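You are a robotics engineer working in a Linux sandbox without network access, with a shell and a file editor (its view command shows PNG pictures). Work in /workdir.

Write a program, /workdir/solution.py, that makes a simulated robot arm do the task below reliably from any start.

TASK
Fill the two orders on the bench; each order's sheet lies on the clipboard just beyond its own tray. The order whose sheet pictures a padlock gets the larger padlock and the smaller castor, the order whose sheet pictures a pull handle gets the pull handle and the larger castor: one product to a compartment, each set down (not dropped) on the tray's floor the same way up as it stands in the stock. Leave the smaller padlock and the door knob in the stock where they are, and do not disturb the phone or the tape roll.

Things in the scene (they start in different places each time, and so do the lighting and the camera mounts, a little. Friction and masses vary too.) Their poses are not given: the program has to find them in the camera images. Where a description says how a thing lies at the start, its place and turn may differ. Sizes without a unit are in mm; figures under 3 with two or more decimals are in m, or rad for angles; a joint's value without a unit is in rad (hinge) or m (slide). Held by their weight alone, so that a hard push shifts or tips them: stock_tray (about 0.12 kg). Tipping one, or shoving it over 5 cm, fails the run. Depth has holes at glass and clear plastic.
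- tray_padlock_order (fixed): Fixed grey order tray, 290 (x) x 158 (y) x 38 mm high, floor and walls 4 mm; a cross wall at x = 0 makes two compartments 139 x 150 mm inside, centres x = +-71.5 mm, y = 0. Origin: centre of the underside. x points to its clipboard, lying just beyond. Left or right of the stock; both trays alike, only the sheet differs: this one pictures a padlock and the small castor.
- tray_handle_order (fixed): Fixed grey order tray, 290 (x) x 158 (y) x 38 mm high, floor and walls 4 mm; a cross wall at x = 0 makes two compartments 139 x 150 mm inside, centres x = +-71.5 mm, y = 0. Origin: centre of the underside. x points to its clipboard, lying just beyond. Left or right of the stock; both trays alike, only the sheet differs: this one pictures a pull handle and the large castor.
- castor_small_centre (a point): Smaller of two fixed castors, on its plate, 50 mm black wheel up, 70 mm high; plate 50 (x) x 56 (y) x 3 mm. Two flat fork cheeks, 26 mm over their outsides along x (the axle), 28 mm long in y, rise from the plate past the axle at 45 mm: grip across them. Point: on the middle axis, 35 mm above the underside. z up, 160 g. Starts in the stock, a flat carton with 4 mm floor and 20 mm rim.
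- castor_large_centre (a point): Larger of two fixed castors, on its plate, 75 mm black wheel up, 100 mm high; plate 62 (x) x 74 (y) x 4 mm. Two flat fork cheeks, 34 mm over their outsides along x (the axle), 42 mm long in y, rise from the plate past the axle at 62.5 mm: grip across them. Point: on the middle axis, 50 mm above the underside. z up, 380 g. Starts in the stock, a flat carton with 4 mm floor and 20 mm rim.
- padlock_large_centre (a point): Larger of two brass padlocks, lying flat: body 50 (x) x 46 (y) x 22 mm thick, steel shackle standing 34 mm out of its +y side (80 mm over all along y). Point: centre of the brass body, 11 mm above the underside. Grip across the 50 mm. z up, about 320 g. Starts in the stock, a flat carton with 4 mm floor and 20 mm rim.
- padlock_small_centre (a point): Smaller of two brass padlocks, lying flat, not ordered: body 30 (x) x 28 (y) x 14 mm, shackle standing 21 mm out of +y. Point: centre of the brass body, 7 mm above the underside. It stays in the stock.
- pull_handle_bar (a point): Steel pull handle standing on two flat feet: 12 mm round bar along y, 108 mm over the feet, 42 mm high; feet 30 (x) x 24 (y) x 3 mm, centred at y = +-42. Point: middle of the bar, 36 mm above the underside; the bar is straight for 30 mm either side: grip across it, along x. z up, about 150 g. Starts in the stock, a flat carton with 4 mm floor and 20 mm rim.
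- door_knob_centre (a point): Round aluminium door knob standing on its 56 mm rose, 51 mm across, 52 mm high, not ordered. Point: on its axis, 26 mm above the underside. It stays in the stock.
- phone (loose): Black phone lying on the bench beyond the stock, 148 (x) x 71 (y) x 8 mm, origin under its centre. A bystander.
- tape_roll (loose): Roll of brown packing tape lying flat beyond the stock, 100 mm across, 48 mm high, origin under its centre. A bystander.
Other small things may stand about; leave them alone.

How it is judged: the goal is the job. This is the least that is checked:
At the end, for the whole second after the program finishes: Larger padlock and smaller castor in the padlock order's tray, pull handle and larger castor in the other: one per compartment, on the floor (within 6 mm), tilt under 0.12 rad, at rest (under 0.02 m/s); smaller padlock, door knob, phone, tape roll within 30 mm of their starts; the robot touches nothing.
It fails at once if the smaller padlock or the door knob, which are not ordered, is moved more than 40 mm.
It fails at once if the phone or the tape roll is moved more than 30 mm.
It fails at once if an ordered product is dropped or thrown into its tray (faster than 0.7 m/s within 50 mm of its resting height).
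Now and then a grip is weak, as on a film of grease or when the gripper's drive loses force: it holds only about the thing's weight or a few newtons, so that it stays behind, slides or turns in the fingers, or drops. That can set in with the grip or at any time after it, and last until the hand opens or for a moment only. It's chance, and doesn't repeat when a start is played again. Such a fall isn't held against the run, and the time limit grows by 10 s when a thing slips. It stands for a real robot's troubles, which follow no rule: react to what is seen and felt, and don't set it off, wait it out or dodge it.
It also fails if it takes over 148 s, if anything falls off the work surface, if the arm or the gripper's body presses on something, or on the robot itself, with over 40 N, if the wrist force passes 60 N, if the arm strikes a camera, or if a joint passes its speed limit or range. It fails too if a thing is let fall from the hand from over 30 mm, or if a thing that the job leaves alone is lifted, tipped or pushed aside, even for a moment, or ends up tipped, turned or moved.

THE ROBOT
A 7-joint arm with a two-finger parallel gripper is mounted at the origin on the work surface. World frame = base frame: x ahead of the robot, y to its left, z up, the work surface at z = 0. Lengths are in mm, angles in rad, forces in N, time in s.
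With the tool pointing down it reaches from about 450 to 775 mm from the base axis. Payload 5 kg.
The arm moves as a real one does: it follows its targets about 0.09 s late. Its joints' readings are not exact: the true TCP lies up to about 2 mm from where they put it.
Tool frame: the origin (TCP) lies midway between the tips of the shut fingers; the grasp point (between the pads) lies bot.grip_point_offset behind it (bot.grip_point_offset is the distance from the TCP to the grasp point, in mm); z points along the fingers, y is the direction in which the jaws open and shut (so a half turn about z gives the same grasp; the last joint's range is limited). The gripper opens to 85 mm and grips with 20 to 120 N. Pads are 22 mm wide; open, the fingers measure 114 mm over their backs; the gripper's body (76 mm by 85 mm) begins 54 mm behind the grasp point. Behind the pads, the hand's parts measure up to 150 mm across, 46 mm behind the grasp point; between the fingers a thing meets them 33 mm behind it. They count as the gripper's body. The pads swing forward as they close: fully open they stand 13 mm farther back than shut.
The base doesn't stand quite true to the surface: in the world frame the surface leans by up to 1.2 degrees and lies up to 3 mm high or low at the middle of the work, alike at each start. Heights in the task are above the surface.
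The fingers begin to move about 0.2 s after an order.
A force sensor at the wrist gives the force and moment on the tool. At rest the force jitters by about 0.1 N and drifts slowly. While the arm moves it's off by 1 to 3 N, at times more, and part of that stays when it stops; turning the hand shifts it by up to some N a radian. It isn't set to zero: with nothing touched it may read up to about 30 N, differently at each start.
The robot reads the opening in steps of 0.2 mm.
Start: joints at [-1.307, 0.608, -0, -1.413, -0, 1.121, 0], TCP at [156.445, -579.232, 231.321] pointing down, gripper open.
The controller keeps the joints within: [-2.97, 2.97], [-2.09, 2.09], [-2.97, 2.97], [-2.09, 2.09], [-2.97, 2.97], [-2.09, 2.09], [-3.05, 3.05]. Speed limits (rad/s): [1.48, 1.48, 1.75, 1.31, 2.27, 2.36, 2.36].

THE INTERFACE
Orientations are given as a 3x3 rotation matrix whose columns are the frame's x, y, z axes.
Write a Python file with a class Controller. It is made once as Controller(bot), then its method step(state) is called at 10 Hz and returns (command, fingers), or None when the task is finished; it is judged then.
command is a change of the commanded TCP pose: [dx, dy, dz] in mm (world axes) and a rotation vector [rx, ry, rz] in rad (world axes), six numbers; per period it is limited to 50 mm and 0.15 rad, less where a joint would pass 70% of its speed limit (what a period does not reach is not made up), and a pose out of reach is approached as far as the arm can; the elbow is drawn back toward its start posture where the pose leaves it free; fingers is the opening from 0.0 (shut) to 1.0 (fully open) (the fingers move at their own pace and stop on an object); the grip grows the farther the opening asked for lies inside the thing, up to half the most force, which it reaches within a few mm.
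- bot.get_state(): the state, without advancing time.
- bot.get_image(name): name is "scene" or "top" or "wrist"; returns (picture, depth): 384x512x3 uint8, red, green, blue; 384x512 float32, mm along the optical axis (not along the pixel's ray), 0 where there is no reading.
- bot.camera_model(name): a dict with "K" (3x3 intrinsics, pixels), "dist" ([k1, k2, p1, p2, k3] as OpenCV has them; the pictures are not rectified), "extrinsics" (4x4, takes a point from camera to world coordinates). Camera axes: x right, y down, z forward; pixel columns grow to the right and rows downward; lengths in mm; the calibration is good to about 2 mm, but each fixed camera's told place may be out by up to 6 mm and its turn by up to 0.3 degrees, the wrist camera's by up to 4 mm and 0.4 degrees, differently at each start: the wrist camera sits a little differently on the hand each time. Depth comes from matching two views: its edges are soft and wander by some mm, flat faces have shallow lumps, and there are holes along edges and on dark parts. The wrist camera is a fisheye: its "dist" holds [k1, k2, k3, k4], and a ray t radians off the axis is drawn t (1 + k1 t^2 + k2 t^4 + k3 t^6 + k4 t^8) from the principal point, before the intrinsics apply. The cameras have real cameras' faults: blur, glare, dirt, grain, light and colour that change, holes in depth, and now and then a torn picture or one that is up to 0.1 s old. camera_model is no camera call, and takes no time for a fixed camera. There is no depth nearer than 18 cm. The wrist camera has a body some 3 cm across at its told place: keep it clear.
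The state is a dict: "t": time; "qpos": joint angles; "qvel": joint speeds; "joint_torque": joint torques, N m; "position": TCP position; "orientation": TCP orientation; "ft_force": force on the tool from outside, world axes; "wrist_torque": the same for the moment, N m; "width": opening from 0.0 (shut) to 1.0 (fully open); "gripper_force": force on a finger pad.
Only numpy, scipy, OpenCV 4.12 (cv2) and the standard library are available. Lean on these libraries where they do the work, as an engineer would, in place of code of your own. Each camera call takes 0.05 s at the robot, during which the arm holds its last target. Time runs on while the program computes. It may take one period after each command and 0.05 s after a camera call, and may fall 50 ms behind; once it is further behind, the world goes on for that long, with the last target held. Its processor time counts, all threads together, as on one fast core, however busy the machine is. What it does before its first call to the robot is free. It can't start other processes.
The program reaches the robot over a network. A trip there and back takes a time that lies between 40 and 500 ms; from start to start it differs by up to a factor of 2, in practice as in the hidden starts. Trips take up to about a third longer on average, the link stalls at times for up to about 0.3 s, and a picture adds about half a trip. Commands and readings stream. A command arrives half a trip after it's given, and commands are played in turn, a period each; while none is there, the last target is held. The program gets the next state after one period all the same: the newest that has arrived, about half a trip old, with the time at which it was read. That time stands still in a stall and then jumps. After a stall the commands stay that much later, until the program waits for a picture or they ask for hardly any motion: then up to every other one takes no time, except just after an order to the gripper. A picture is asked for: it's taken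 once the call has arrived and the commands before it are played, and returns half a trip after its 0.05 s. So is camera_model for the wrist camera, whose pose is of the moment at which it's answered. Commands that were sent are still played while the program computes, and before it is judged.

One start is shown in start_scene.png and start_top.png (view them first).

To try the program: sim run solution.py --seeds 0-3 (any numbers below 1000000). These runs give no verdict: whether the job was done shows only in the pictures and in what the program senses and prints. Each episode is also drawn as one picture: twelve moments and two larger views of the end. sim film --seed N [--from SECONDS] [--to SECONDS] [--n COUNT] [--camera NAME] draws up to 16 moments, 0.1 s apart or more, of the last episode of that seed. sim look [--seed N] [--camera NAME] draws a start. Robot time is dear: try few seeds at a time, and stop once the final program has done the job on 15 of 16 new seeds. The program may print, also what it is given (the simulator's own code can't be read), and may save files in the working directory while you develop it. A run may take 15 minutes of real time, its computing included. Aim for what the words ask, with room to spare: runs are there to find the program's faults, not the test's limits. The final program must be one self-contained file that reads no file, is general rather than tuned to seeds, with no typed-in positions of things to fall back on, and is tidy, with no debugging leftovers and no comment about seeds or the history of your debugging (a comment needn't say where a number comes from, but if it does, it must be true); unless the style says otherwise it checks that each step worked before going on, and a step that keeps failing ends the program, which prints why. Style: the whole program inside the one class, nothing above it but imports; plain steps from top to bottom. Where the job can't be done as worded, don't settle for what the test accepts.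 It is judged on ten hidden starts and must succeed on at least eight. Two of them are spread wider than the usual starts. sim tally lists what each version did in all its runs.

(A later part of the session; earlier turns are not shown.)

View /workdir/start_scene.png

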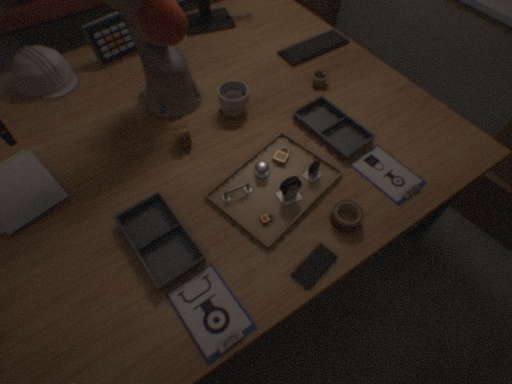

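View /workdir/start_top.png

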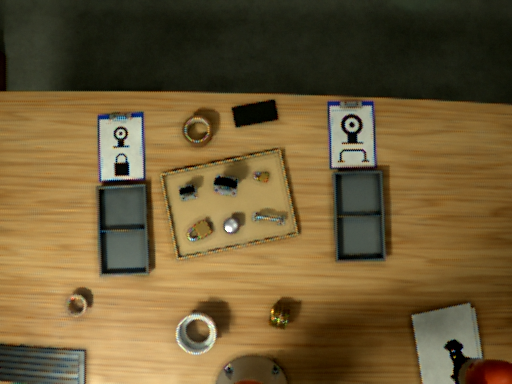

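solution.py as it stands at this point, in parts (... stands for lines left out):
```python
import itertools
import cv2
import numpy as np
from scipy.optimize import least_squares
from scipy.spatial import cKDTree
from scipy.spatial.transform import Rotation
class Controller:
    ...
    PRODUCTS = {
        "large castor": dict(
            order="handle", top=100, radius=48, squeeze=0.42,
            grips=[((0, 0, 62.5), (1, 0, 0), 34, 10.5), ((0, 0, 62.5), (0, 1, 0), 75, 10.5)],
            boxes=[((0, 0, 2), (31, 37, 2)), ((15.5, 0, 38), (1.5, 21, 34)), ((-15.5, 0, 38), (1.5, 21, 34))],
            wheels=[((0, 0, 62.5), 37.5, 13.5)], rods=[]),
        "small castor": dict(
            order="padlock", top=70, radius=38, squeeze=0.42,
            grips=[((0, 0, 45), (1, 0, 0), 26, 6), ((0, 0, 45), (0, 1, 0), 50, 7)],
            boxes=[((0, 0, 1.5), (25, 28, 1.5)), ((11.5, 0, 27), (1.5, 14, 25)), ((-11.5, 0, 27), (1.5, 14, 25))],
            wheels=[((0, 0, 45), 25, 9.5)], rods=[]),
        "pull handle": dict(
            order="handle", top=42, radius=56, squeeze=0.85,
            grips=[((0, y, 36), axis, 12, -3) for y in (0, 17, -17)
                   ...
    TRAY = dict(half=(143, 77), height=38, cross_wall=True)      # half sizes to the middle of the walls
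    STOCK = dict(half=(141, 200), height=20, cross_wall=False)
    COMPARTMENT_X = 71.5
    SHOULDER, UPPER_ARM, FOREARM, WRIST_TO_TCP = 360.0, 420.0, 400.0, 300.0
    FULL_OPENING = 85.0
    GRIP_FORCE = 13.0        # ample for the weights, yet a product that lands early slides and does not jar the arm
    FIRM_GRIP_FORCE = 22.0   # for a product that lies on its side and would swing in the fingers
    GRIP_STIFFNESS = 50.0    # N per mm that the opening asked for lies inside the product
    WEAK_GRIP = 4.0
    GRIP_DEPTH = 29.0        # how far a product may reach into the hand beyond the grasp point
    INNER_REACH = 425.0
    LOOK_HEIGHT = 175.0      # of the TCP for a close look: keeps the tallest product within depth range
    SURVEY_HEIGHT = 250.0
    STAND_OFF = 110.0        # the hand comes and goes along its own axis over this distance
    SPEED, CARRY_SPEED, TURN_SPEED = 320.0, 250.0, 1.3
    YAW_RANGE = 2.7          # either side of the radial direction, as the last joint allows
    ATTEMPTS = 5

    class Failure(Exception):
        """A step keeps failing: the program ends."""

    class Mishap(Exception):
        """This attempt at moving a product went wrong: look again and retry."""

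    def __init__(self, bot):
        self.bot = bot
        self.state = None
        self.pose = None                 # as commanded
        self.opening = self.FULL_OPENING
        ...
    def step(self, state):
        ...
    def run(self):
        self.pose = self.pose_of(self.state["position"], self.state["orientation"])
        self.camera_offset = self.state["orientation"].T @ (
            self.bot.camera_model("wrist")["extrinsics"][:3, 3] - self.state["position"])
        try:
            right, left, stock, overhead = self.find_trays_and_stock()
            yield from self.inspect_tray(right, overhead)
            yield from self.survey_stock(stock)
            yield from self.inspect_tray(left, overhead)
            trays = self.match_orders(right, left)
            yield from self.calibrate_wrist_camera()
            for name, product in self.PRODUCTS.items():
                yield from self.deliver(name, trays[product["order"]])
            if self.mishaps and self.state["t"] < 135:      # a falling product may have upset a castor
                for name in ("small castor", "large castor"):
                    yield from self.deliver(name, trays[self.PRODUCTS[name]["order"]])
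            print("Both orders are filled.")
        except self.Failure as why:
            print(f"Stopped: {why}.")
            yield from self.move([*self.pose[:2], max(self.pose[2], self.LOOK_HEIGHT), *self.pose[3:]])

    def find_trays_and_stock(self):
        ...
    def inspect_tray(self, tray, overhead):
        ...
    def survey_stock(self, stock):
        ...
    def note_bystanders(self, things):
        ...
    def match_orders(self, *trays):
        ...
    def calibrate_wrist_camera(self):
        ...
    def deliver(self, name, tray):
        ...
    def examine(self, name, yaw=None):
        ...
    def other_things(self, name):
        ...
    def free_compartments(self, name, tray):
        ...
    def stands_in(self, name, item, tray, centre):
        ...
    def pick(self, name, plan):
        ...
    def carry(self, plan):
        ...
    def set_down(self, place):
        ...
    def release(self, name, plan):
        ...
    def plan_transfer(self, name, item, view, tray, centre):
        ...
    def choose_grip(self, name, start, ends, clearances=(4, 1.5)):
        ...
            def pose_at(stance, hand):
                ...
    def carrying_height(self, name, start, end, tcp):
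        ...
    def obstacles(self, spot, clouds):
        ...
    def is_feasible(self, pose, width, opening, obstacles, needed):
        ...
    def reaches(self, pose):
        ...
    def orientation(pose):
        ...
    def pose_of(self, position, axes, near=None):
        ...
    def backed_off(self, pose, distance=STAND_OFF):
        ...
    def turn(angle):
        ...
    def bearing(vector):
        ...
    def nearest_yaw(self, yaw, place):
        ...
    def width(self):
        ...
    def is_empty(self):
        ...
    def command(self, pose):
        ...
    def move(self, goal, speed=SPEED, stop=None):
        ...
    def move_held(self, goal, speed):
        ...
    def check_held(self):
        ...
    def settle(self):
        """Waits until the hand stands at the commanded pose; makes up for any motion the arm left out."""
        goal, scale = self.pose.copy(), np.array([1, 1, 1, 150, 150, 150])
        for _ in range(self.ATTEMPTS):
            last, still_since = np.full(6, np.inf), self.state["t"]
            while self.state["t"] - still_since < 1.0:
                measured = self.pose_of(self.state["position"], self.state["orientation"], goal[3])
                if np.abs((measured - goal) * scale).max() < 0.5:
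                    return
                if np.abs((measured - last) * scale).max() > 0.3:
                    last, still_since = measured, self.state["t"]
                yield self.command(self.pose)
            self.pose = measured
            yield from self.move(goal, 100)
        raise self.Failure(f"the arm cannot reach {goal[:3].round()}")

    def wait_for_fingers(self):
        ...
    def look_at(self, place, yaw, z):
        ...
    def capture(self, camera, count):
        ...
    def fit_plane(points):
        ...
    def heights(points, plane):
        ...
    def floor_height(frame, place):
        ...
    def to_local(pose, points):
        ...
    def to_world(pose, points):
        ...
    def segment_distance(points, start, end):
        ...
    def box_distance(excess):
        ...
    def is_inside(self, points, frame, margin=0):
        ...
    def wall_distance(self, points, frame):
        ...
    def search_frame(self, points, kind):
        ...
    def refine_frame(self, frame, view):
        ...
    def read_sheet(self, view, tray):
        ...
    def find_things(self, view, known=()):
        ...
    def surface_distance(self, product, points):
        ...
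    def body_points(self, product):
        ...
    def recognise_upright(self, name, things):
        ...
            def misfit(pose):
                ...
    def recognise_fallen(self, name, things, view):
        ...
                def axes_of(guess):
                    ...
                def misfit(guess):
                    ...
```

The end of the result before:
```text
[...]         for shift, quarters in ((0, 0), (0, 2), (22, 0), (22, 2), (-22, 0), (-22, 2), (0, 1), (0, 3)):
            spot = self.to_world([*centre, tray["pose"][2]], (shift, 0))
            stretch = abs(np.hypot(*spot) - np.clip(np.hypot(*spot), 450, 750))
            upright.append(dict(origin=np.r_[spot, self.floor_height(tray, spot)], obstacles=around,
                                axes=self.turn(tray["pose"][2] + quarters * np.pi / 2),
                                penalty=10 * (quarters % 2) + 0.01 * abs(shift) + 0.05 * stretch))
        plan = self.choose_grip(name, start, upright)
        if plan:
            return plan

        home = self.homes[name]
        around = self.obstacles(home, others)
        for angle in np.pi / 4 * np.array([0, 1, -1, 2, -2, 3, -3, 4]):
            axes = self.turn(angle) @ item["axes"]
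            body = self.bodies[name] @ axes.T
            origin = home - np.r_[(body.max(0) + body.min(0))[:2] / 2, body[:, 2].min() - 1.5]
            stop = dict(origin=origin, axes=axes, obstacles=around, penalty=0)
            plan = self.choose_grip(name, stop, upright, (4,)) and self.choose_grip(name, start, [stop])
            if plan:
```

```bash
cd /workdir; python3 - <<'E'
s=open('solution.py').read()
def rep(a,b):
    global s
    assert s.count(a)==1,a
    s=s.replace(a,b)
rep('''self.state["t"] < 135:      # a falling product may have upset a castor''','''self.state["t"] < self.RECHECK_BEFORE:     # a fall may have upset a castor''')
rep('''    ATTEMPTS = 5
''','''    ATTEMPTS = 5
    RECHECK_BEFORE = 135.0   # s: later than this a second look would not fit into the time allowed
''')
rep("still_since < 1.0","still_since < 1.3")
rep("    WEAK_GRIP = 4.0\n","    WEAK_GRIP = 4.0          # a pad force below this is not trusted to carry\n")
rep("    INNER_REACH = 425.0\n","    INNER_REACH = 425.0      # the TCP keeps at least this far from the base axis where it can\n")
rep('''went wrong: look again and retry."""''','''went wrong; args: what happened and, if known, at which x, y."""''')
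open('solution.py','w').write(s)
E
sed -n '345,$p' solution.py; sim run solution.py --seeds 100-107
```

```text
            plan = self.choose_grip(name, stop, upright, (4,)) and self.choose_grip(name, start, [stop])
            if plan:
                return plan
        raise self.Failure(f"the {name} lies so that it cannot be gripped and set upright")

    def choose_grip(self, name, start, ends, clearances=(4, 1.5)):
        """The first grip that is within reach and clear both at the start and at one of the ends, or None."""
        leans = (0, 0.3, -0.3, 0.6, -0.6, 0.8, -0.8, 1.0, -1.0, 1.3, -1.3, 1.6, -1.6)
        for clearance, lean, (point, jaws, width, back), slack in itertools.product(
                clearances, leans, self.PRODUCTS[name]["grips"], (22, 10)):
            opening = min(width + slack, self.FULL_OPENING)
            sideways = np.cross(jaws, [0, 0, 1.0])
            along = np.cos(lean) * np.cross(jaws, sideways) + np.sin(lean) * sideways
            along /= np.linalg.norm(along)
            tcp = point + along * (self.bot.grip_point_offset - back)
            if (start["axes"] @ along)[2] > -0.5:
                continue
            if ((tcp - self.bodies[name]) @ along).max() > self.bot.grip_point_offset + self.GRIP_DEPTH:
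                continue
            hands = [np.c_[np.cross(side, along), side, along] for side in (np.array(jaws), -np.array(jaws))]

            def pose_at(stance, hand):
                return self.pose_of(stance["origin"] + stance["axes"] @ tcp, stance["axes"] @ hand)

            for hand in sorted(hands, key=lambda hand: abs(pose_at(start, hand)[3] - self.pose[3])):
                grasp = pose_at(start, hand)
                if not self.is_feasible(grasp, width, opening, start["obstacles"], clearance):
                    continue
                for end in sorted(ends, key=lambda end: end["penalty"] + abs(pose_at(end, hand)[3] - grasp[3])):
                    place = pose_at(end, hand)
                    if self.is_feasible(place, width, opening, end["obstacles"], clearance):
                        lift = max(self.carrying_height(name, start, end, tcp), grasp[2] + 25)
                        return dict(grasp=grasp, place=place, width=width, opening=opening, lift=lift)
        return None

    def carrying_height(self, name, start, end, tcp):
        """TCP height at which the product passes safely over all on the way, but no higher."""
        reach = max(self.PRODUCTS[name]["radius"], 45) + 15
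        tops = [self.floor_height(frame, frame["pose"]) + frame["height"] + 14 for frame in self.frames]
        for thing in self.other_things(name):
            if self.segment_distance(thing["points"][:, :2], start["origin"][:2], end["origin"][:2]).min() < reach:
                tops.append(thing["floor"] + thing["top"] + 25)
        offsets = tcp - self.bodies[name]
        if start["axes"][2] @ end["axes"][2] < 0.99:             # turned over on the way: any part may hang lowest
            return max(tops) + np.linalg.norm(offsets, axis=1).max()
        return max(tops) + (offsets @ end["axes"][2]).max()

    def obstacles(self, spot, clouds):
        """Points to keep clear of around a spot on the floor: the clouds, the walls and the floor."""
        grid = np.indices((61, 61)).reshape(2, -1).T * 5.0 - 150 + spot[:2]
        floor = np.c_[grid, np.full(len(grid), spot[2])]
        walls = [floor[self.wall_distance(floor, frame) < 3] + [0, 0, height - 4]
                 for frame in self.frames for height in np.linspace(12, frame["height"], 3)]
        points = np.vstack([floor, *walls, *[cloud[::3] for cloud in clouds]])
        return points[np.linalg.norm(points[:, :2] - spot[:2], axis=1) < 200]

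    def is_feasible(self, pose, width, opening, obstacles, needed):
        """Whether the arm reaches a pose and its stand-off, with the hand clear of the obstacles."""
        if np.hypot(*pose[4:]) > 1.05 or not (self.reaches(pose) and self.reaches(self.backed_off(pose))):
            return False
        tip = -13 * (width / self.FULL_OPENING) ** 2.7           # the pads stand back when open
        parts = [((-11, -opening / 2 - 14.5, -40), (11, opening / 2 + 14.5, tip)),      # fingertips
                 ((-19, -opening / 2 - 30, -65), (19, opening / 2 + 30, -42)),          # links
                 ((-19, -75, -130), (19, 75, -60)),                                     # knuckles
                 ((-38, -43, -260), (38, 43, -72)),                                     # body
                 (self.camera_offset - 22, self.camera_offset + 22)]
        points = (obstacles - pose[:3]) @ self.orientation(pose)
        return all(self.box_distance(np.maximum(low - points, points - high)).min() > needed for low, high in parts)

    def reaches(self, pose):
        """Whether the joints stay well within their ranges at a pose, with the elbow up."""
        axes = self.orientation(pose)
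        wrist = pose[:3] - self.WRIST_TO_TCP * axes[:, 2] - [0, 0, self.SHOULDER]
        cosine = (wrist @ wrist - self.UPPER_ARM ** 2 - self.FOREARM ** 2) / (2 * self.UPPER_ARM * self.FOREARM)
        elbow = np.arccos(np.clip(cosine, -1, 1))
        slope = np.arctan2(np.hypot(*wrist[:2]), wrist[2]) + np.arctan2(
            self.UPPER_ARM * np.sin(elbow), self.FOREARM + self.UPPER_ARM * np.cos(elbow))
        forearm = Rotation.from_euler("ZY", [self.bearing(wrist), slope]).as_matrix()
        roll, bend, spin = Rotation.from_matrix(forearm.T @ axes @ np.diag([-1, -1, 1])).as_euler("ZYZ")
        return 0.3 < elbow < 2.08 and abs(roll) < 2 and 0.25 < bend < 2 and abs(spin) < self.YAW_RANGE

    # ------------------------------------------------------------------ motion

    @staticmethod
    def orientation(pose):
        turn = Rotation.from_rotvec([pose[4], pose[5], 0]) * Rotation.from_rotvec([0, 0, pose[3]])
        return turn.as_matrix() @ np.diag([1.0, -1.0, -1.0])

    def pose_of(self, position, axes, near=None):
        """The pose for a TCP position and tool axes, with its yaw within a half turn of `near`."""
        normal = np.cross([0, 0, -1], axes[:, 2])
        lean = normal / max(np.linalg.norm(normal), 1e-9) * np.arctan2(np.linalg.norm(normal), -axes[2, 2])
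        yaw = self.bearing(Rotation.from_rotvec(-lean).as_matrix() @ axes[:, 0])
        near = self.bearing(position) if near is None else near
        return np.r_[position, near + (yaw - near + np.pi) % (2 * np.pi) - np.pi, lean[:2]]

    def backed_off(self, pose, distance=STAND_OFF):
        return np.r_[pose[:3] - distance * self.orientation(pose)[:, 2], pose[3:]]

    @staticmethod
    def turn(angle):
        return Rotation.from_rotvec([0, 0, angle]).as_matrix()

    @staticmethod
    def bearing(vector):
        return np.arctan2(vector[1], vector[0])

    def nearest_yaw(self, yaw, place):
        """Of the yaws a half turn apart, the one nearest the present that the last joint allows."""
        options = yaw + np.pi * np.arange(-4, 5)
        options = options[np.abs(options - self.bearing(place)) < self.YAW_RANGE]
        return options[np.argmin(np.abs(options - self.pose[3]))]

    def width(self):
        return self.state["width"] * self.FULL_OPENING

    def is_empty(self):
        return self.state["gripper_force"] < 0.2

    def command(self, pose):
        turn = Rotation.from_matrix(self.orientation(pose) @ self.orientation(self.pose).T).as_rotvec()
        shift = pose[:3] - self.pose[:3]
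        self.pose = pose
        return np.r_[shift, turn], float(np.clip(self.opening / self.FULL_OPENING, 0, 1))

    def move(self, goal, speed=SPEED, stop=None):
        """A straight move with smooth ends; tells whether it got through without stop() coming true."""
        start = self.pose.copy()
        way = np.array(goal, float) - start
        turn_speed = self.TURN_SPEED if np.abs(way[4:]).max() < 0.1 else self.TURN_SPEED / 2
        periods = 10 * max(np.linalg.norm(way[:3]) / speed, np.linalg.norm(way[3:]) / turn_speed)
        nearest = min(self.INNER_REACH, np.hypot(*start[:2]), np.hypot(*goal[:2]))
        shares = np.convolve(np.ones(int(periods) + 1), [1, 2, 2, 1])
        for share in np.cumsum(shares) / shares.sum():
            if stop and stop():
                return False
            pose = start + share * way
            pose[:2] *= max(nearest / np.hypot(*pose[:2]), 1)    # skirts what is too close to the base
            yield self.command(pose)
        return True

    def move_held(self, goal, speed):
        """Moves a held product towards a goal; halts as soon as the pads lose it."""
        while not (yield from self.move(goal, speed, self.is_empty)):
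            yield from self.check_held()

    def check_held(self):
        x, y, _ = self.state["position"]
        yield from self.settle()
        if self.is_empty():
            raise self.Mishap("slipped from the fingers", x, y)

    def settle(self):
        """Waits until the hand stands at the commanded pose; makes up for any motion the arm left out."""
        goal, scale = self.pose.copy(), np.array([1, 1, 1, 150, 150, 150])
        for _ in range(self.ATTEMPTS):
            last, still_since = np.full(6, np.inf), self.state["t"]
            while self.state["t"] - still_since < 1.3:
                measured = self.pose_of(self.state["position"], self.state["orientation"], goal[3])
                if np.abs((measured - goal) * scale).max() < 0.5:
                    return
                if np.abs((measured - last) * scale).max() > 0.3:
                    last, still_since = measured, self.state["t"]
                yield self.command(self.pose)
            self.pose = measured
            yield from self.move(goal, 100)
        raise self.Failure(f"the arm cannot reach {goal[:3].round()}")

    def wait_for_fingers(self):
        """Waits until the fingers have come to rest at the opening asked for."""
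        began, there_since = self.state["t"], None
        while self.state["t"] - began < 2.0:
            yield self.command(self.pose)
            if abs(self.width() - self.opening) > 1:
                there_since = None
            elif there_since is None:
                there_since = self.state["t"]
            elif self.state["t"] - there_since > 0.05:
                return

    def look_at(self, place, yaw, z):
        """Brings the wrist camera straight above a place and takes a view."""
        goal = np.array([*place, z, yaw, 0, 0])
        goal[:2] -= (self.orientation(goal) @ self.camera_offset)[:2]
        reach = np.hypot(*goal[:2])
        goal[:2] *= np.clip(reach, self.INNER_REACH, 760) / reach
        yield from self.move(goal)
        yield from self.settle()
        view = self.capture("wrist", 2)
        view["hand_axes"] = self.orientation(self.pose)
        points = view["points"] - view["hand_axes"] @ self.camera_error
        view["points"] = points[np.linalg.norm(points[:, :2] - place, axis=1) < 300]
        view["plane"] = self.fit_plane(view["points"])
        return view

    # ------------------------------------------------------------------ vision

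    def capture(self, camera, count):
        """Averages a few pictures; returns the grey picture and the depth as world points."""
        shots = [self.bot.get_image(camera) for _ in range(count)]
        model = self.bot.camera_model(camera)
        lens = cv2.fisheye if camera == "wrist" else cv2
        if camera not in self.rays:
            rows, columns = np.indices(shots[0][1].shape, dtype=float)
            pixels = np.stack([columns, rows], -1).reshape(-1, 1, 2)
            rays = lens.undistortPoints(pixels, model["K"], model["dist"])[:, 0]
            self.rays[camera] = np.c_[rays, np.ones(len(rays))]
        depths = np.array([depth.ravel() for _, depth in shots])
        readings = (depths > 0).sum(0)
        depth = depths.sum(0) / np.maximum(readings, 1)
        good = (readings > 0) & (depths.max(0) - depth < 0.015 * depth)
        place = model["extrinsics"]
        points = (self.rays[camera][good] * depth[good, None]) @ place[:3, :3].T + place[:3, 3]
        grey = np.mean([cv2.cvtColor(picture, cv2.COLOR_RGB2GRAY) for picture, _ in shots], 0, dtype=np.float32)
        return dict(points=points, grey=grey, model=model, lens=lens)

    @staticmethod
    def fit_plane(points):
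        """The dominant near-level plane z = a x + b y + c among the points."""
        points = points[::max(len(points) // 3000, 1)]
        terms = np.c_[points[:, :2], np.ones(len(points))]
        plane = np.array([0, 0, np.percentile(points[:, 2], 30)])
        for band in (15, 8, 5, 3, 2, 1.5, 1.5):
            close = np.abs(terms @ plane - points[:, 2]) < band
            plane = np.linalg.lstsq(terms[close], points[close, 2], rcond=None)[0]
        return plane

    @staticmethod
    def heights(points, plane):
        return points[:, 2] - points[:, :2] @ plane[:2] - plane[2]

    @staticmethod
    def floor_height(frame, place):
        return frame["floor"] @ [place[0], place[1], 1]

    @staticmethod
    def to_local(pose, points):
        cos, sin = np.cos(pose[2]), np.sin(pose[2])
        return (np.asarray(points)[..., :2] - pose[:2]) @ np.array([[cos, -sin], [sin, cos]])

    @staticmethod
    def to_world(pose, points):
        cos, sin = np.cos(pose[2]), np.sin(pose[2])
        return np.asarray(points) @ np.array([[cos, sin], [-sin, cos]]) + pose[:2]

    @staticmethod
    def segment_distance(points, start, end):
        way = np.subtract(end, start)
        along = np.clip((points - start) @ way / max(way @ way, 1e-9), 0, 1)
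        return np.linalg.norm(points - start - along[:, None] * way, axis=1)

    @staticmethod
    def box_distance(excess):
        """Signed distance to a box, given how far points exceed its half sizes along each axis."""
        return np.linalg.norm(np.maximum(excess, 0), axis=1) + np.minimum(excess.max(1), 0)

    def is_inside(self, points, frame, margin=0):
        return np.all(np.abs(self.to_local(frame["pose"], points)) < np.subtract(frame["half"], margin), axis=-1)

    def wall_distance(self, points, frame):
        """Level distance from points to the middle of a frame's nearest wall."""
        local = np.abs(self.to_local(frame["pose"], points))
        distance = np.abs(self.box_distance(local - frame["half"]))
        if frame["cross_wall"]:
            distance = np.minimum(distance, np.hypot(local[:, 0], np.maximum(local[:, 1] - frame["half"][1], 0)))
        return distance

    def search_frame(self, points, kind):
        """Matches a frame's walls, at each turn, against a height map; returns the best and its score."""
        cell, reach = 5.0, np.hypot(*kind["half"]) + 25
        corner = points[:, :2].min(0)
        cells = np.round((points[:, :2] - corner) / cell).astype(int)
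        total, count = np.zeros((2, *(cells.max(0) + 1)), np.float32)
        np.add.at(total, tuple(cells.T), np.clip(points[:, 2], -5, kind["height"] - 5))
        np.add.at(count, tuple(cells.T), 1)
        relief = total / np.maximum(count, 1)
        relief -= cv2.morphologyEx(cv2.blur(relief, (2, 2)), cv2.MORPH_OPEN, np.ones((7, 7)))
        side = int(reach / cell)
        grid = (np.indices((2 * side + 1, 2 * side + 1)).reshape(2, -1).T - side) * cell
        best = (-1, None)
        for yaw in np.arange(-0.8, 0.8, 0.03):
            distance = self.wall_distance(grid, dict(kind, pose=np.array([0, 0, yaw])))
            template = np.exp(-0.5 * (distance / 5) ** 2) - np.exp(-0.5 * (distance / 12) ** 2) * 5 / 12
            template = (template / template.clip(0).sum()).reshape(2 * side + 1, -1).astype(np.float32)
            _, score, _, (column, row) = cv2.minMaxLoc(cv2.filter2D(relief, -1, template, borderType=cv2.BORDER_CONSTANT))
            if score > best[0]:
                best = (score, np.r_[corner + cell * np.array([row, column]), yaw])
        return dict(kind, pose=best[1]), best[0] / kind["height"]

    def refine_frame(self, frame, view):
        """Fits a frame's walls and floor to a wrist view; tells whether they were found."""
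        points = view["points"]
        height = self.heights(points, view["plane"])
        rim = points[(np.abs(height - frame["height"] + 3) < 9) & (self.wall_distance(points, frame) < 25)]
        if len(rim) < 300:
            return False
        rim = rim[::len(rim) // 300]
        fit = least_squares(lambda pose: self.wall_distance(rim, dict(frame, pose=pose)), frame["pose"],
                            loss="cauchy", f_scale=3, x_scale=[1, 1, 0.01])
        if np.median(fit.fun) > 4:
            return False
        frame["pose"], frame["seen_with"] = fit.x, view["hand_axes"]
        frame["floor"] = self.fit_plane(points[self.is_inside(points, frame) & (self.wall_distance(points, frame) > 15)])
        return True

    def read_sheet(self, view, tray):
        """How much more the sheet beyond a tray looks like a padlock than like a pull handle."""
        along, across = np.meshgrid(np.arange(410, 140, -2.0), np.arange(90, -90, -2.0), indexing="ij")
        places = self.to_world(tray["pose"], np.c_[along.ravel(), across.ravel()])
        points = np.c_[places, places @ tray["floor"][:2] + tray["floor"][2]]
        model = view["model"]
        points = (points - model["extrinsics"][:3, 3]) @ model["extrinsics"][:3, :3]
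        pixels = view["lens"].projectPoints(points[:, None], np.zeros(3), np.zeros(3), model["K"], model["dist"])[0]
        sheet = cv2.remap(view["grey"], pixels.reshape(*along.shape, 2).astype(np.float32), None, cv2.INTER_LINEAR)
        sheet /= cv2.morphologyEx(sheet, cv2.MORPH_CLOSE, np.ones((33, 33))) + 1    # evens out shade and glare

        padlock, handle = np.ones((48, 40), np.float32), np.ones((34, 60), np.float32)
        cv2.rectangle(padlock, (7, 21), (32, 43), 0, -1)
        cv2.polylines(padlock, [np.array([(11, 21), (11, 11), (15, 5), (24, 5), (28, 11), (28, 21)])], False, 0, 2)
        cv2.polylines(handle, [np.array([(8, 28), (8, 12), (14, 6), (45, 6), (51, 12), (51, 28)])], False, 0, 3)
        for foot in (3, 46):
            cv2.line(handle, (foot, 28), (foot + 10, 28), 0, 2)
        padlock, handle = (cv2.matchTemplate(sheet, cv2.GaussianBlur(drawing, (0, 0), 1.2), cv2.TM_CCOEFF_NORMED).max()
                           for drawing in (padlock, handle))
        return padlock - handle

    def find_things(self, view, known=()):
        """Groups what stands above the floor into separate things, walls and known things aside."""
        points = view["points"]
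        height = self.heights(points, view["plane"])
        low, raised, height = points[height < 7], points[height > 10], height[height > 10]
        keep = height < 160
        for frame in self.frames:
            keep &= (self.wall_distance(raised, frame) > 11) | (height > frame["height"] + 7)
        for thing in known:
            apart = cKDTree(thing["points"][:, :2]).query(raised[:, :2], distance_upper_bound=8)[0]
            keep &= (apart > 7) | (raised[:, 2] > thing["floor"] + thing["top"] + 6)
        raised = raised[keep]
        if len(raised) == 0:
            return []
        cells = ((raised[:, :2] - raised[:, :2].min(0)) / 3).astype(int)
        grid = np.zeros(cells.max(0) + 1, np.uint8)
        grid[tuple(cells.T)] = 1
        labels = cv2.connectedComponents(cv2.dilate(grid, np.ones((3, 3))))[1][tuple(cells.T)]
        things = []
        for label in np.flatnonzero(np.bincount(labels) >= 40):
            part = raised[labels == label]
            centre, size, angle = cv2.minAreaRect(part[:, :2].astype(np.float32))
            around = low[np.linalg.norm(low[:, :2] - centre, axis=1) < 62]
            floor = view["plane"] @ [*centre, 1]
            if len(around) > 50:
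                floor += np.median(self.heights(around, view["plane"]))
            things.append(dict(points=part, centre=np.array(centre), angle=np.radians(angle), floor=floor,
                               top=np.percentile(part[:, 2], 97) - floor, seen_with=view["hand_axes"]))
        return things

    def surface_distance(self, product, points):
        """Signed distance from points, given in a product's own frame, to its surface."""
        distances = [self.box_distance(np.abs(points - centre) - half) for centre, half in product["boxes"]]
        for centre, radius, half_width in product["wheels"]:
            x, y, z = (points - centre).T
            distances.append(self.box_distance(np.c_[np.abs(x) - half_width, np.hypot(y, z) - radius]))
        for corners, radius in product["rods"]:
            distances += [self.segment_distance(points, a, b) - radius for a, b in zip(corners, corners[1:])]
        return np.min(distances, axis=0)

    def body_points(self, product):
        """Points spread just under a product's surface, in its own frame."""
        grid = np.mgrid[-30:31:4, -56:57:4, 2:101:4].reshape(3, -1).T.astype(float)
        return grid[np.abs(self.surface_distance(product, grid) + 1.5) < 2]

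    def recognise_upright(self, name, things):
        """The item for the thing that best fits a product standing on the floor, or None."""
        product, best = self.PRODUCTS[name], None
        missing = 11 if product["wheels"] else 4.5               # a black wheel's top may give no depth
        for thing in things:
            if not -missing < thing["top"] - product["top"] < 4.5 or len(thing["points"]) < 100:
                continue
            points = thing["points"][::max(len(thing["points"]) // 300, 1)]

            def misfit(pose):
                return self.surface_distance(product, np.c_[self.to_local(pose, points), points[:, 2] - thing["floor"]])

            for quarter in range(4):
                fit = least_squares(misfit, [*thing["centre"], thing["angle"] + quarter * np.pi / 2],
                                    loss="soft_l1", x_scale=[1, 1, 0.03], max_nfev=20, ftol=1e-3)
                error = np.abs(fit.fun).clip(0, 8).mean()
                if error < (best["error"] if best else 2.0):
                    best = dict(origin=np.r_[fit.x[:2], thing["floor"]], error=error, thing=thing, upright=True,
                                axes=self.turn(fit.x[2]))
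        return best

    def recognise_fallen(self, name, things, view):
        """The item for a product that lies or leans anyhow, or None."""
        product, body, best = self.PRODUCTS[name], self.bodies[name], None
        eye = view["model"]["extrinsics"][:3, 3] - view["hand_axes"] @ self.camera_error
        things = [thing for thing in things if len(thing["points"]) > 150 and np.ptp(thing["points"], axis=0).max() < 130]
        for thing in sorted(things, key=lambda thing: np.linalg.norm(thing["centre"] - eye[:2]))[:2]:
            points = thing["points"][::max(len(thing["points"]) // 200, 1)]
            sights = view["points"][np.linalg.norm(view["points"][:, :2] - thing["centre"], axis=1) < 140] - eye
            ranges = np.linalg.norm(sights, axis=1)
            sight_tree = cKDTree(sights / ranges[:, None])
            for tip, quarter in itertools.product(((0, 0), (0.8, 0), (1.6, 0), (0, 0.8), (0, 1.6), (-0.8, 0)), range(4)):
                start = Rotation.from_rotvec([0, 0, thing["angle"] + quarter * np.pi / 2]) * Rotation.from_rotvec([*tip, 0])
                turned = start.apply(body)
                origin = np.r_[thing["centre"] - (turned.max(0) + turned.min(0))[:2] / 2,
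                               thing["floor"] + thing["top"] - turned[:, 2].max()]

                def axes_of(guess):
                    return (Rotation.from_rotvec(guess[3:]) * start).as_matrix()

                def misfit(guess):
                    axes = axes_of(guess)
                    sunk = max(thing["floor"] - guess[2] - (body @ axes[2]).min(), 0)
                    return np.r_[self.surface_distance(product, (points - guess[:3]) @ axes), np.full(10, sunk)]

                fit = least_squares(misfit, [*origin, 0, 0, 0], loss="soft_l1",
                                    x_scale=[1, 1, 1, 0.03, 0.03, 0.03], max_nfev=25, ftol=3e-3)
                # A pose is also wrong if the camera sees through where the product would be.
                placed = body @ axes_of(fit.x).T + fit.x[:3] - eye
                distance = np.linalg.norm(placed, axis=1)
                gap, nearest = sight_tree.query(placed / distance[:, None])
                seen_through = np.mean((gap < 0.005) & (distance < ranges[nearest] - 8))
                error = np.abs(fit.fun).clip(0, 8).mean() + 10 * seen_through
                # Of poses that look alike (the padlock's two faces), the least turn since last seen wins.
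                error += 0.15 * Rotation.from_matrix(axes_of(fit.x) @ self.items[name]["axes"].T).magnitude()
                if error < (best["error"] if best else 3.0):
                    best = dict(origin=fit.x[:3], axes=axes_of(fit.x), error=error, thing=thing, upright=False)
            if best:
                break
        return best
seed 100: ran (68.73 s, 1.79 s of it while the program computed)
  peaks (forces smoothed over 0.04 s; joint_speed as a share of its limit): {'wrist_N': 7.28, 'joint_speed': 0.65}
  printed:
    Both orders are filled.
seed 101: ran (73.53 s, 1.58 s of it while the program computed)
  peaks (forces smoothed over 0.04 s; joint_speed as a share of its limit): {'wrist_N': 10.57, 'joint_speed': 0.6}
  printed:
    Both orders are filled.
seed 102: ran (68.73 s, 1.82 s of it while the program computed)
  peaks (forces smoothed over 0.04 s; joint_speed as a share of its limit): {'wrist_N': 8.61, 'joint_speed': 0.54}
  printed:
    Both orders are filled.
seed 103: ran (76.58 s, 1.83 s of it while the program computed)
  peaks (forces smoothed over 0.04 s; joint_speed as a share of its limit): {'wrist_N': 27.42, 'joint_speed': 0.7}
  printed:
    Both orders are filled.
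seed 104: ran (68.09 s, 1.44 s of it while the program computed)
  peaks (forces smoothed over 0.04 s; joint_speed as a share of its limit): {'wrist_N': 10.82, 'joint_speed': 0.7}
  printed:
    Both orders are filled.
seed 105: ran (73.43 s, 1.52 s of it while the program computed)
  peaks (forces smoothed over 0.04 s; joint_speed as a share of its limit): {'wrist_N': 18.43, 'joint_speed': 0.66}
  printed:
    Both orders are filled.
seed 106: ran (71.73 s, 1.93 s of it while the program computed)
  peaks (forces smoothed over 0.04 s; joint_speed as a share of its limit): {'wrist_N': 14.31, 'joint_speed': 0.69}
  printed:
    Both orders are filled.
seed 107: ran (68.93 s, 1.78 s of it while the program computed)
  peaks (forces smoothed over 0.04 s; joint_speed as a share of its limit): {'wrist_N': 11.26, 'joint_speed': 0.65}
  printed:
    Both orders are filled.
seed 100 drawn, picture: /workdir/pics/film_26_100.png
seed 101 drawn, picture: /workdir/pics/film_26_101.png
seed 102 drawn, picture: /workdir/pics/film_26_102.png
seed 103 drawn, picture: /workdir/pics/film_26_103.png
seed 104 drawn, picture: /workdir/pics/film_26_104.png
seed 105 drawn, picture: /workdir/pics/film_26_105.png
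seed 106 drawn, picture: /workdir/pics/film_26_106.png
seed 107 drawn, picture: /workdir/pics/film_26_107.png
8 run
```

```bash
cd /workdir; sim run solution.py --seeds 108-115 | grep -v printed; cat > mt.py <<'E'
import cv2,numpy as np,glob,sys
a=int(sys.argv[1])
I=[cv2.imread(sorted(glob.glob(f'pics/film_*_{s}.png'))[-1]) for s in range(a,a+8)]
I=[np.hstack([cv2.resize(i[750:1000,130:480],(364,260)),i[775:1035,690:1110]]) for i in I]
cv2.imwrite(sys.argv[2],np.vstack([np.hstack(I[k:k+2]) for k in range(0,8,2)]))
E
python3 mt.py 100 m0.png; python3 mt.py 108 m1.png
```

View /workdir/m0.png

View /workdir/m1.png

```text
seed 108: ran (69.0 s, 1.46 s of it while the program computed)
  peaks (forces smoothed over 0.04 s; joint_speed as a share of its limit): {'wrist_N': 7.55, 'joint_speed': 0.7}
    Both orders are filled.
seed 109: ran (72.38 s, 1.82 s of it while the program computed)
  peaks (forces smoothed over 0.04 s; joint_speed as a share of its limit): {'wrist_N': 18.43, 'joint_speed': 0.7}
    Both orders are filled.
seed 110: ran (71.09 s, 1.6 s of it while the program computed)
  peaks (forces smoothed over 0.04 s; joint_speed as a share of its limit): {'wrist_N': 11.87, 'joint_speed': 0.7}
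    Both orders are filled.
seed 111: ran (68.28 s, 1.72 s of it while the program computed)
  peaks (forces smoothed over 0.04 s; joint_speed as a share of its limit): {'wrist_N': 10.7, 'joint_speed': 0.59}
    Both orders are filled.
seed 112: ran (77.83 s, 1.85 s of it while the program computed)
  peaks (forces smoothed over 0.04 s; joint_speed as a share of its limit): {'wrist_N': 10.53, 'joint_speed': 0.57}
    Both orders are filled.
seed 113: ran (76.61 s, 1.6 s of it while the program computed)
  peaks (forces smoothed over 0.04 s; joint_speed as a share of its limit): {'wrist_N': 12.37, 'joint_speed': 0.7}
    Both orders are filled.
seed 114: ran (72.48 s, 1.72 s of it while the program computed)
  peaks (forces smoothed over 0.04 s; joint_speed as a share of its limit): {'wrist_N': 16.14, 'joint_speed': 0.7}
    Both orders are filled.
seed 115: ran (75.08 s, 1.62 s of it while the program computed)
  peaks (forces smoothed over 0.04 s; joint_speed as a share of its limit): {'wrist_N': 11.02, 'joint_speed': 0.7}
    Both orders are filled.
seed 108 drawn, picture: /workdir/pics/film_34_108.png
seed 109 drawn, picture: /workdir/pics/film_34_109.png
seed 110 drawn, picture: /workdir/pics/film_34_110.png
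seed 111 drawn, picture: /workdir/pics/film_34_111.png
seed 112 drawn, picture: /workdir/pics/film_34_112.png
seed 113 drawn, picture: /workdir/pics/film_34_113.png
seed 114 drawn, picture: /workdir/pics/film_34_114.png
seed 115 drawn, picture: /workdir/pics/film_34_115.png
8 run
```

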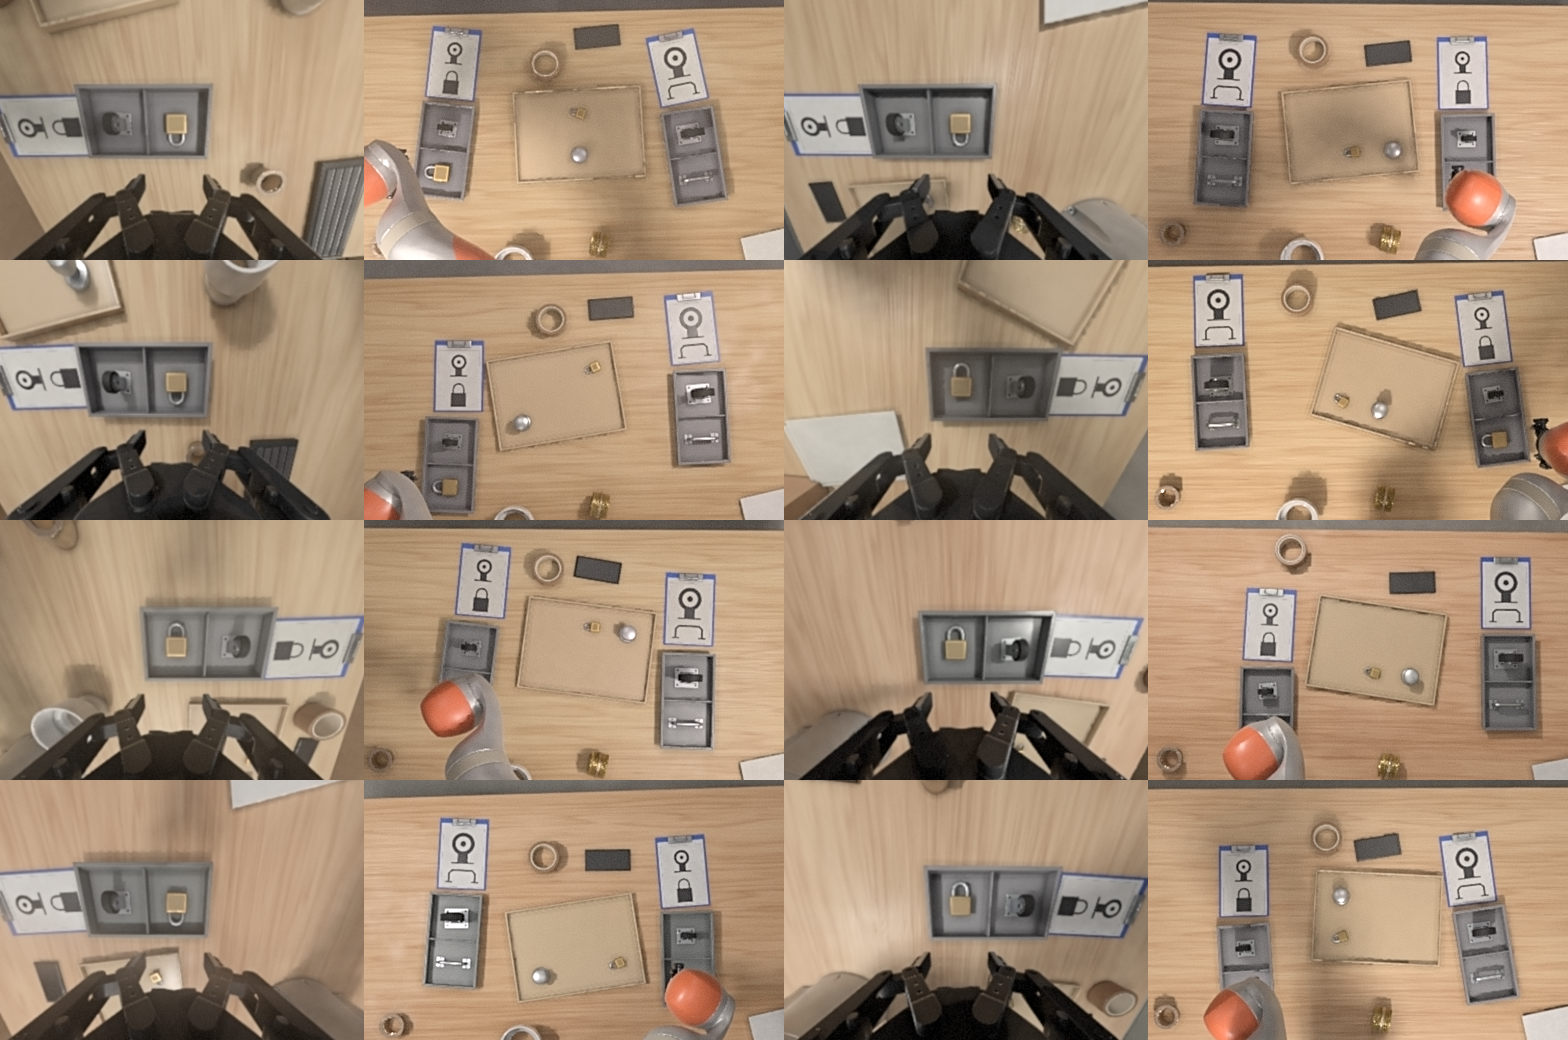

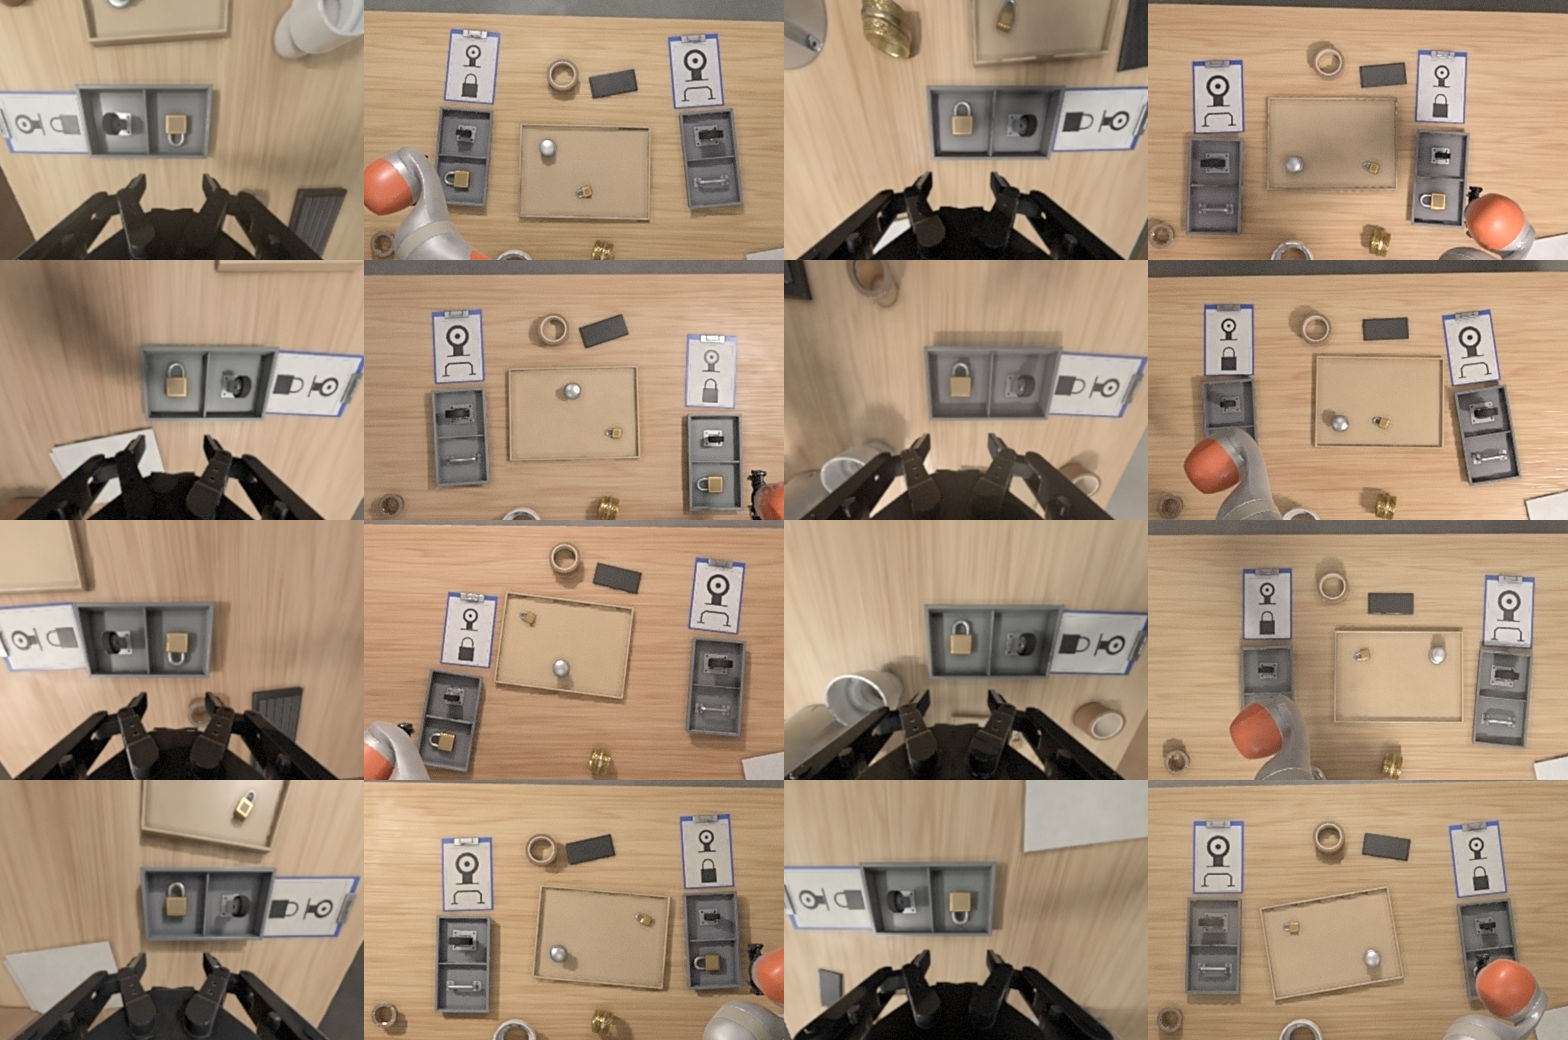

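```bash
cd /workdir; cat > ut.py <<'E'
import pickle,numpy as np
from solution import Controller as C
class B: grip_point_offset=18.7
for label,cond,force in (('drop in lift',lambda p,g:p[2]>g[2]+20,0),('drop in carry',lambda p,g:p[1]>100,0),('drop in descent',lambda p,g:p[1]>295 and p[2]<110,0),('weak drive',lambda p,g:p[2]>g[2]+20,2)):
    v,name,item,view,tray,centre=pickle.load(open('d/plan_5_0.pk','rb'));c=C(B());vars(c).update(v);c.homes={name:item['origin']};calls=[]
    def ex(n,yaw=None):
        calls.append(c.items[n]['origin'].round())
        if len(calls)>1: raise StopAsyncIteration
        return item,view
        yield
    c.examine=ex;g=c.deliver(name,tray);Q=[(c.pose.copy(),85)]*3;t=0;lost=False;held=False;gp=item['origin']+[0,0,54.3]
    try:
        while t<60:
            p,o=Q[-3];held|=o<34;lost|=held and cond(p,gp)
            c.state=dict(t=t,position=p[:3],orientation=c.orientation(p),ft_force=np.array([0,0,5.*(held and force>0 and lost and p[2]<gp[2]+.2)]),width=o/85,gripper_force=0 if o>34 else force if lost else 13)
            next(g);Q.append((c.pose.copy(),c.opening));t+=.1
    except (StopAsyncIteration,RuntimeError): print(label,'-> looks at',calls[-1],'t %.1f'%t,'hand',c.pose[:3].round())
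E
python3 ut.py; sim tally; grep -nE "open\(|seed|pickle" solution.py
```

```text
The large castor slipped from the fingers: looking for it again.
drop in lift -> looks at [ 631. -102.    0.] t 4.0 hand [ 631. -102.  150.]
The large castor slipped from the fingers: looking for it again.
drop in carry -> looks at [633. 123.   0.] t 5.7 hand [633. 171. 150.]
The large castor slipped from the fingers: looking for it again.
drop in descent -> looks at [634. 301.   0.] t 7.6 hand [634. 301. 150.]
The large castor was held too weakly and put back: looking for it again.
weak drive -> looks at [ 631. -102.    0.] t 7.5 hand [ 631. -102.  150.]
version 1, probe.py: 2 runs, on seeds 1-2; peak wrist force 2 N, highest fall 0 mm, largest shift of a thing to be left alone 0 mm
version 2, probe2.py: 1 runs, on seeds 1; peak wrist force 54 N, highest fall 0 mm, largest shift of a thing to be left alone 0 mm
version 3, dev.py: 1 runs, on seeds 1; peak wrist force 32 N, highest fall 0 mm, largest shift of a thing to be left alone 0 mm
version 4, dev.py: 1 runs, on seeds 2; peak wrist force 21 N, highest fall 0 mm, largest shift of a thing to be left alone 0 mm
version 5, dev.py: 1 runs, on seeds 3; peak wrist force 72 N, highest fall 20 mm, largest shift of a thing to be left alone 0 mm
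version 6, dev.py: 2 runs, on seeds 3-4; peak wrist force 13 N, highest fall 0 mm, largest shift of a thing to be left alone 0 mm
version 7, dev.py: 1 runs, on seeds 5; peak wrist force 28 N, highest fall 1 mm, largest shift of a thing to be left alone 4 mm
version 8, dev.py: 1 runs, on seeds 5; peak wrist force 6 N, highest fall 1 mm, largest shift of a thing to be left alone 0 mm
version 9, dev.py: 1 runs, on seeds 5; peak wrist force 8 N, highest fall 15 mm, largest shift of a thing to be left alone 0 mm
version 10, dev.py: 1 runs, on seeds 6; peak wrist force 12 N, highest fall 5 mm, largest shift of a thing to be left alone 0 mm
version 11, dev.py: 6 runs, on seeds 10-15; peak wrist force 17 N, highest fall 0 mm, largest shift of a thing to be left alone 0 mm
version 12, solution.py as it stands: 16 runs, on seeds 100-115; peak wrist force 27 N, highest fall 0 mm, largest shift of a thing to be left alone 0 mm
```

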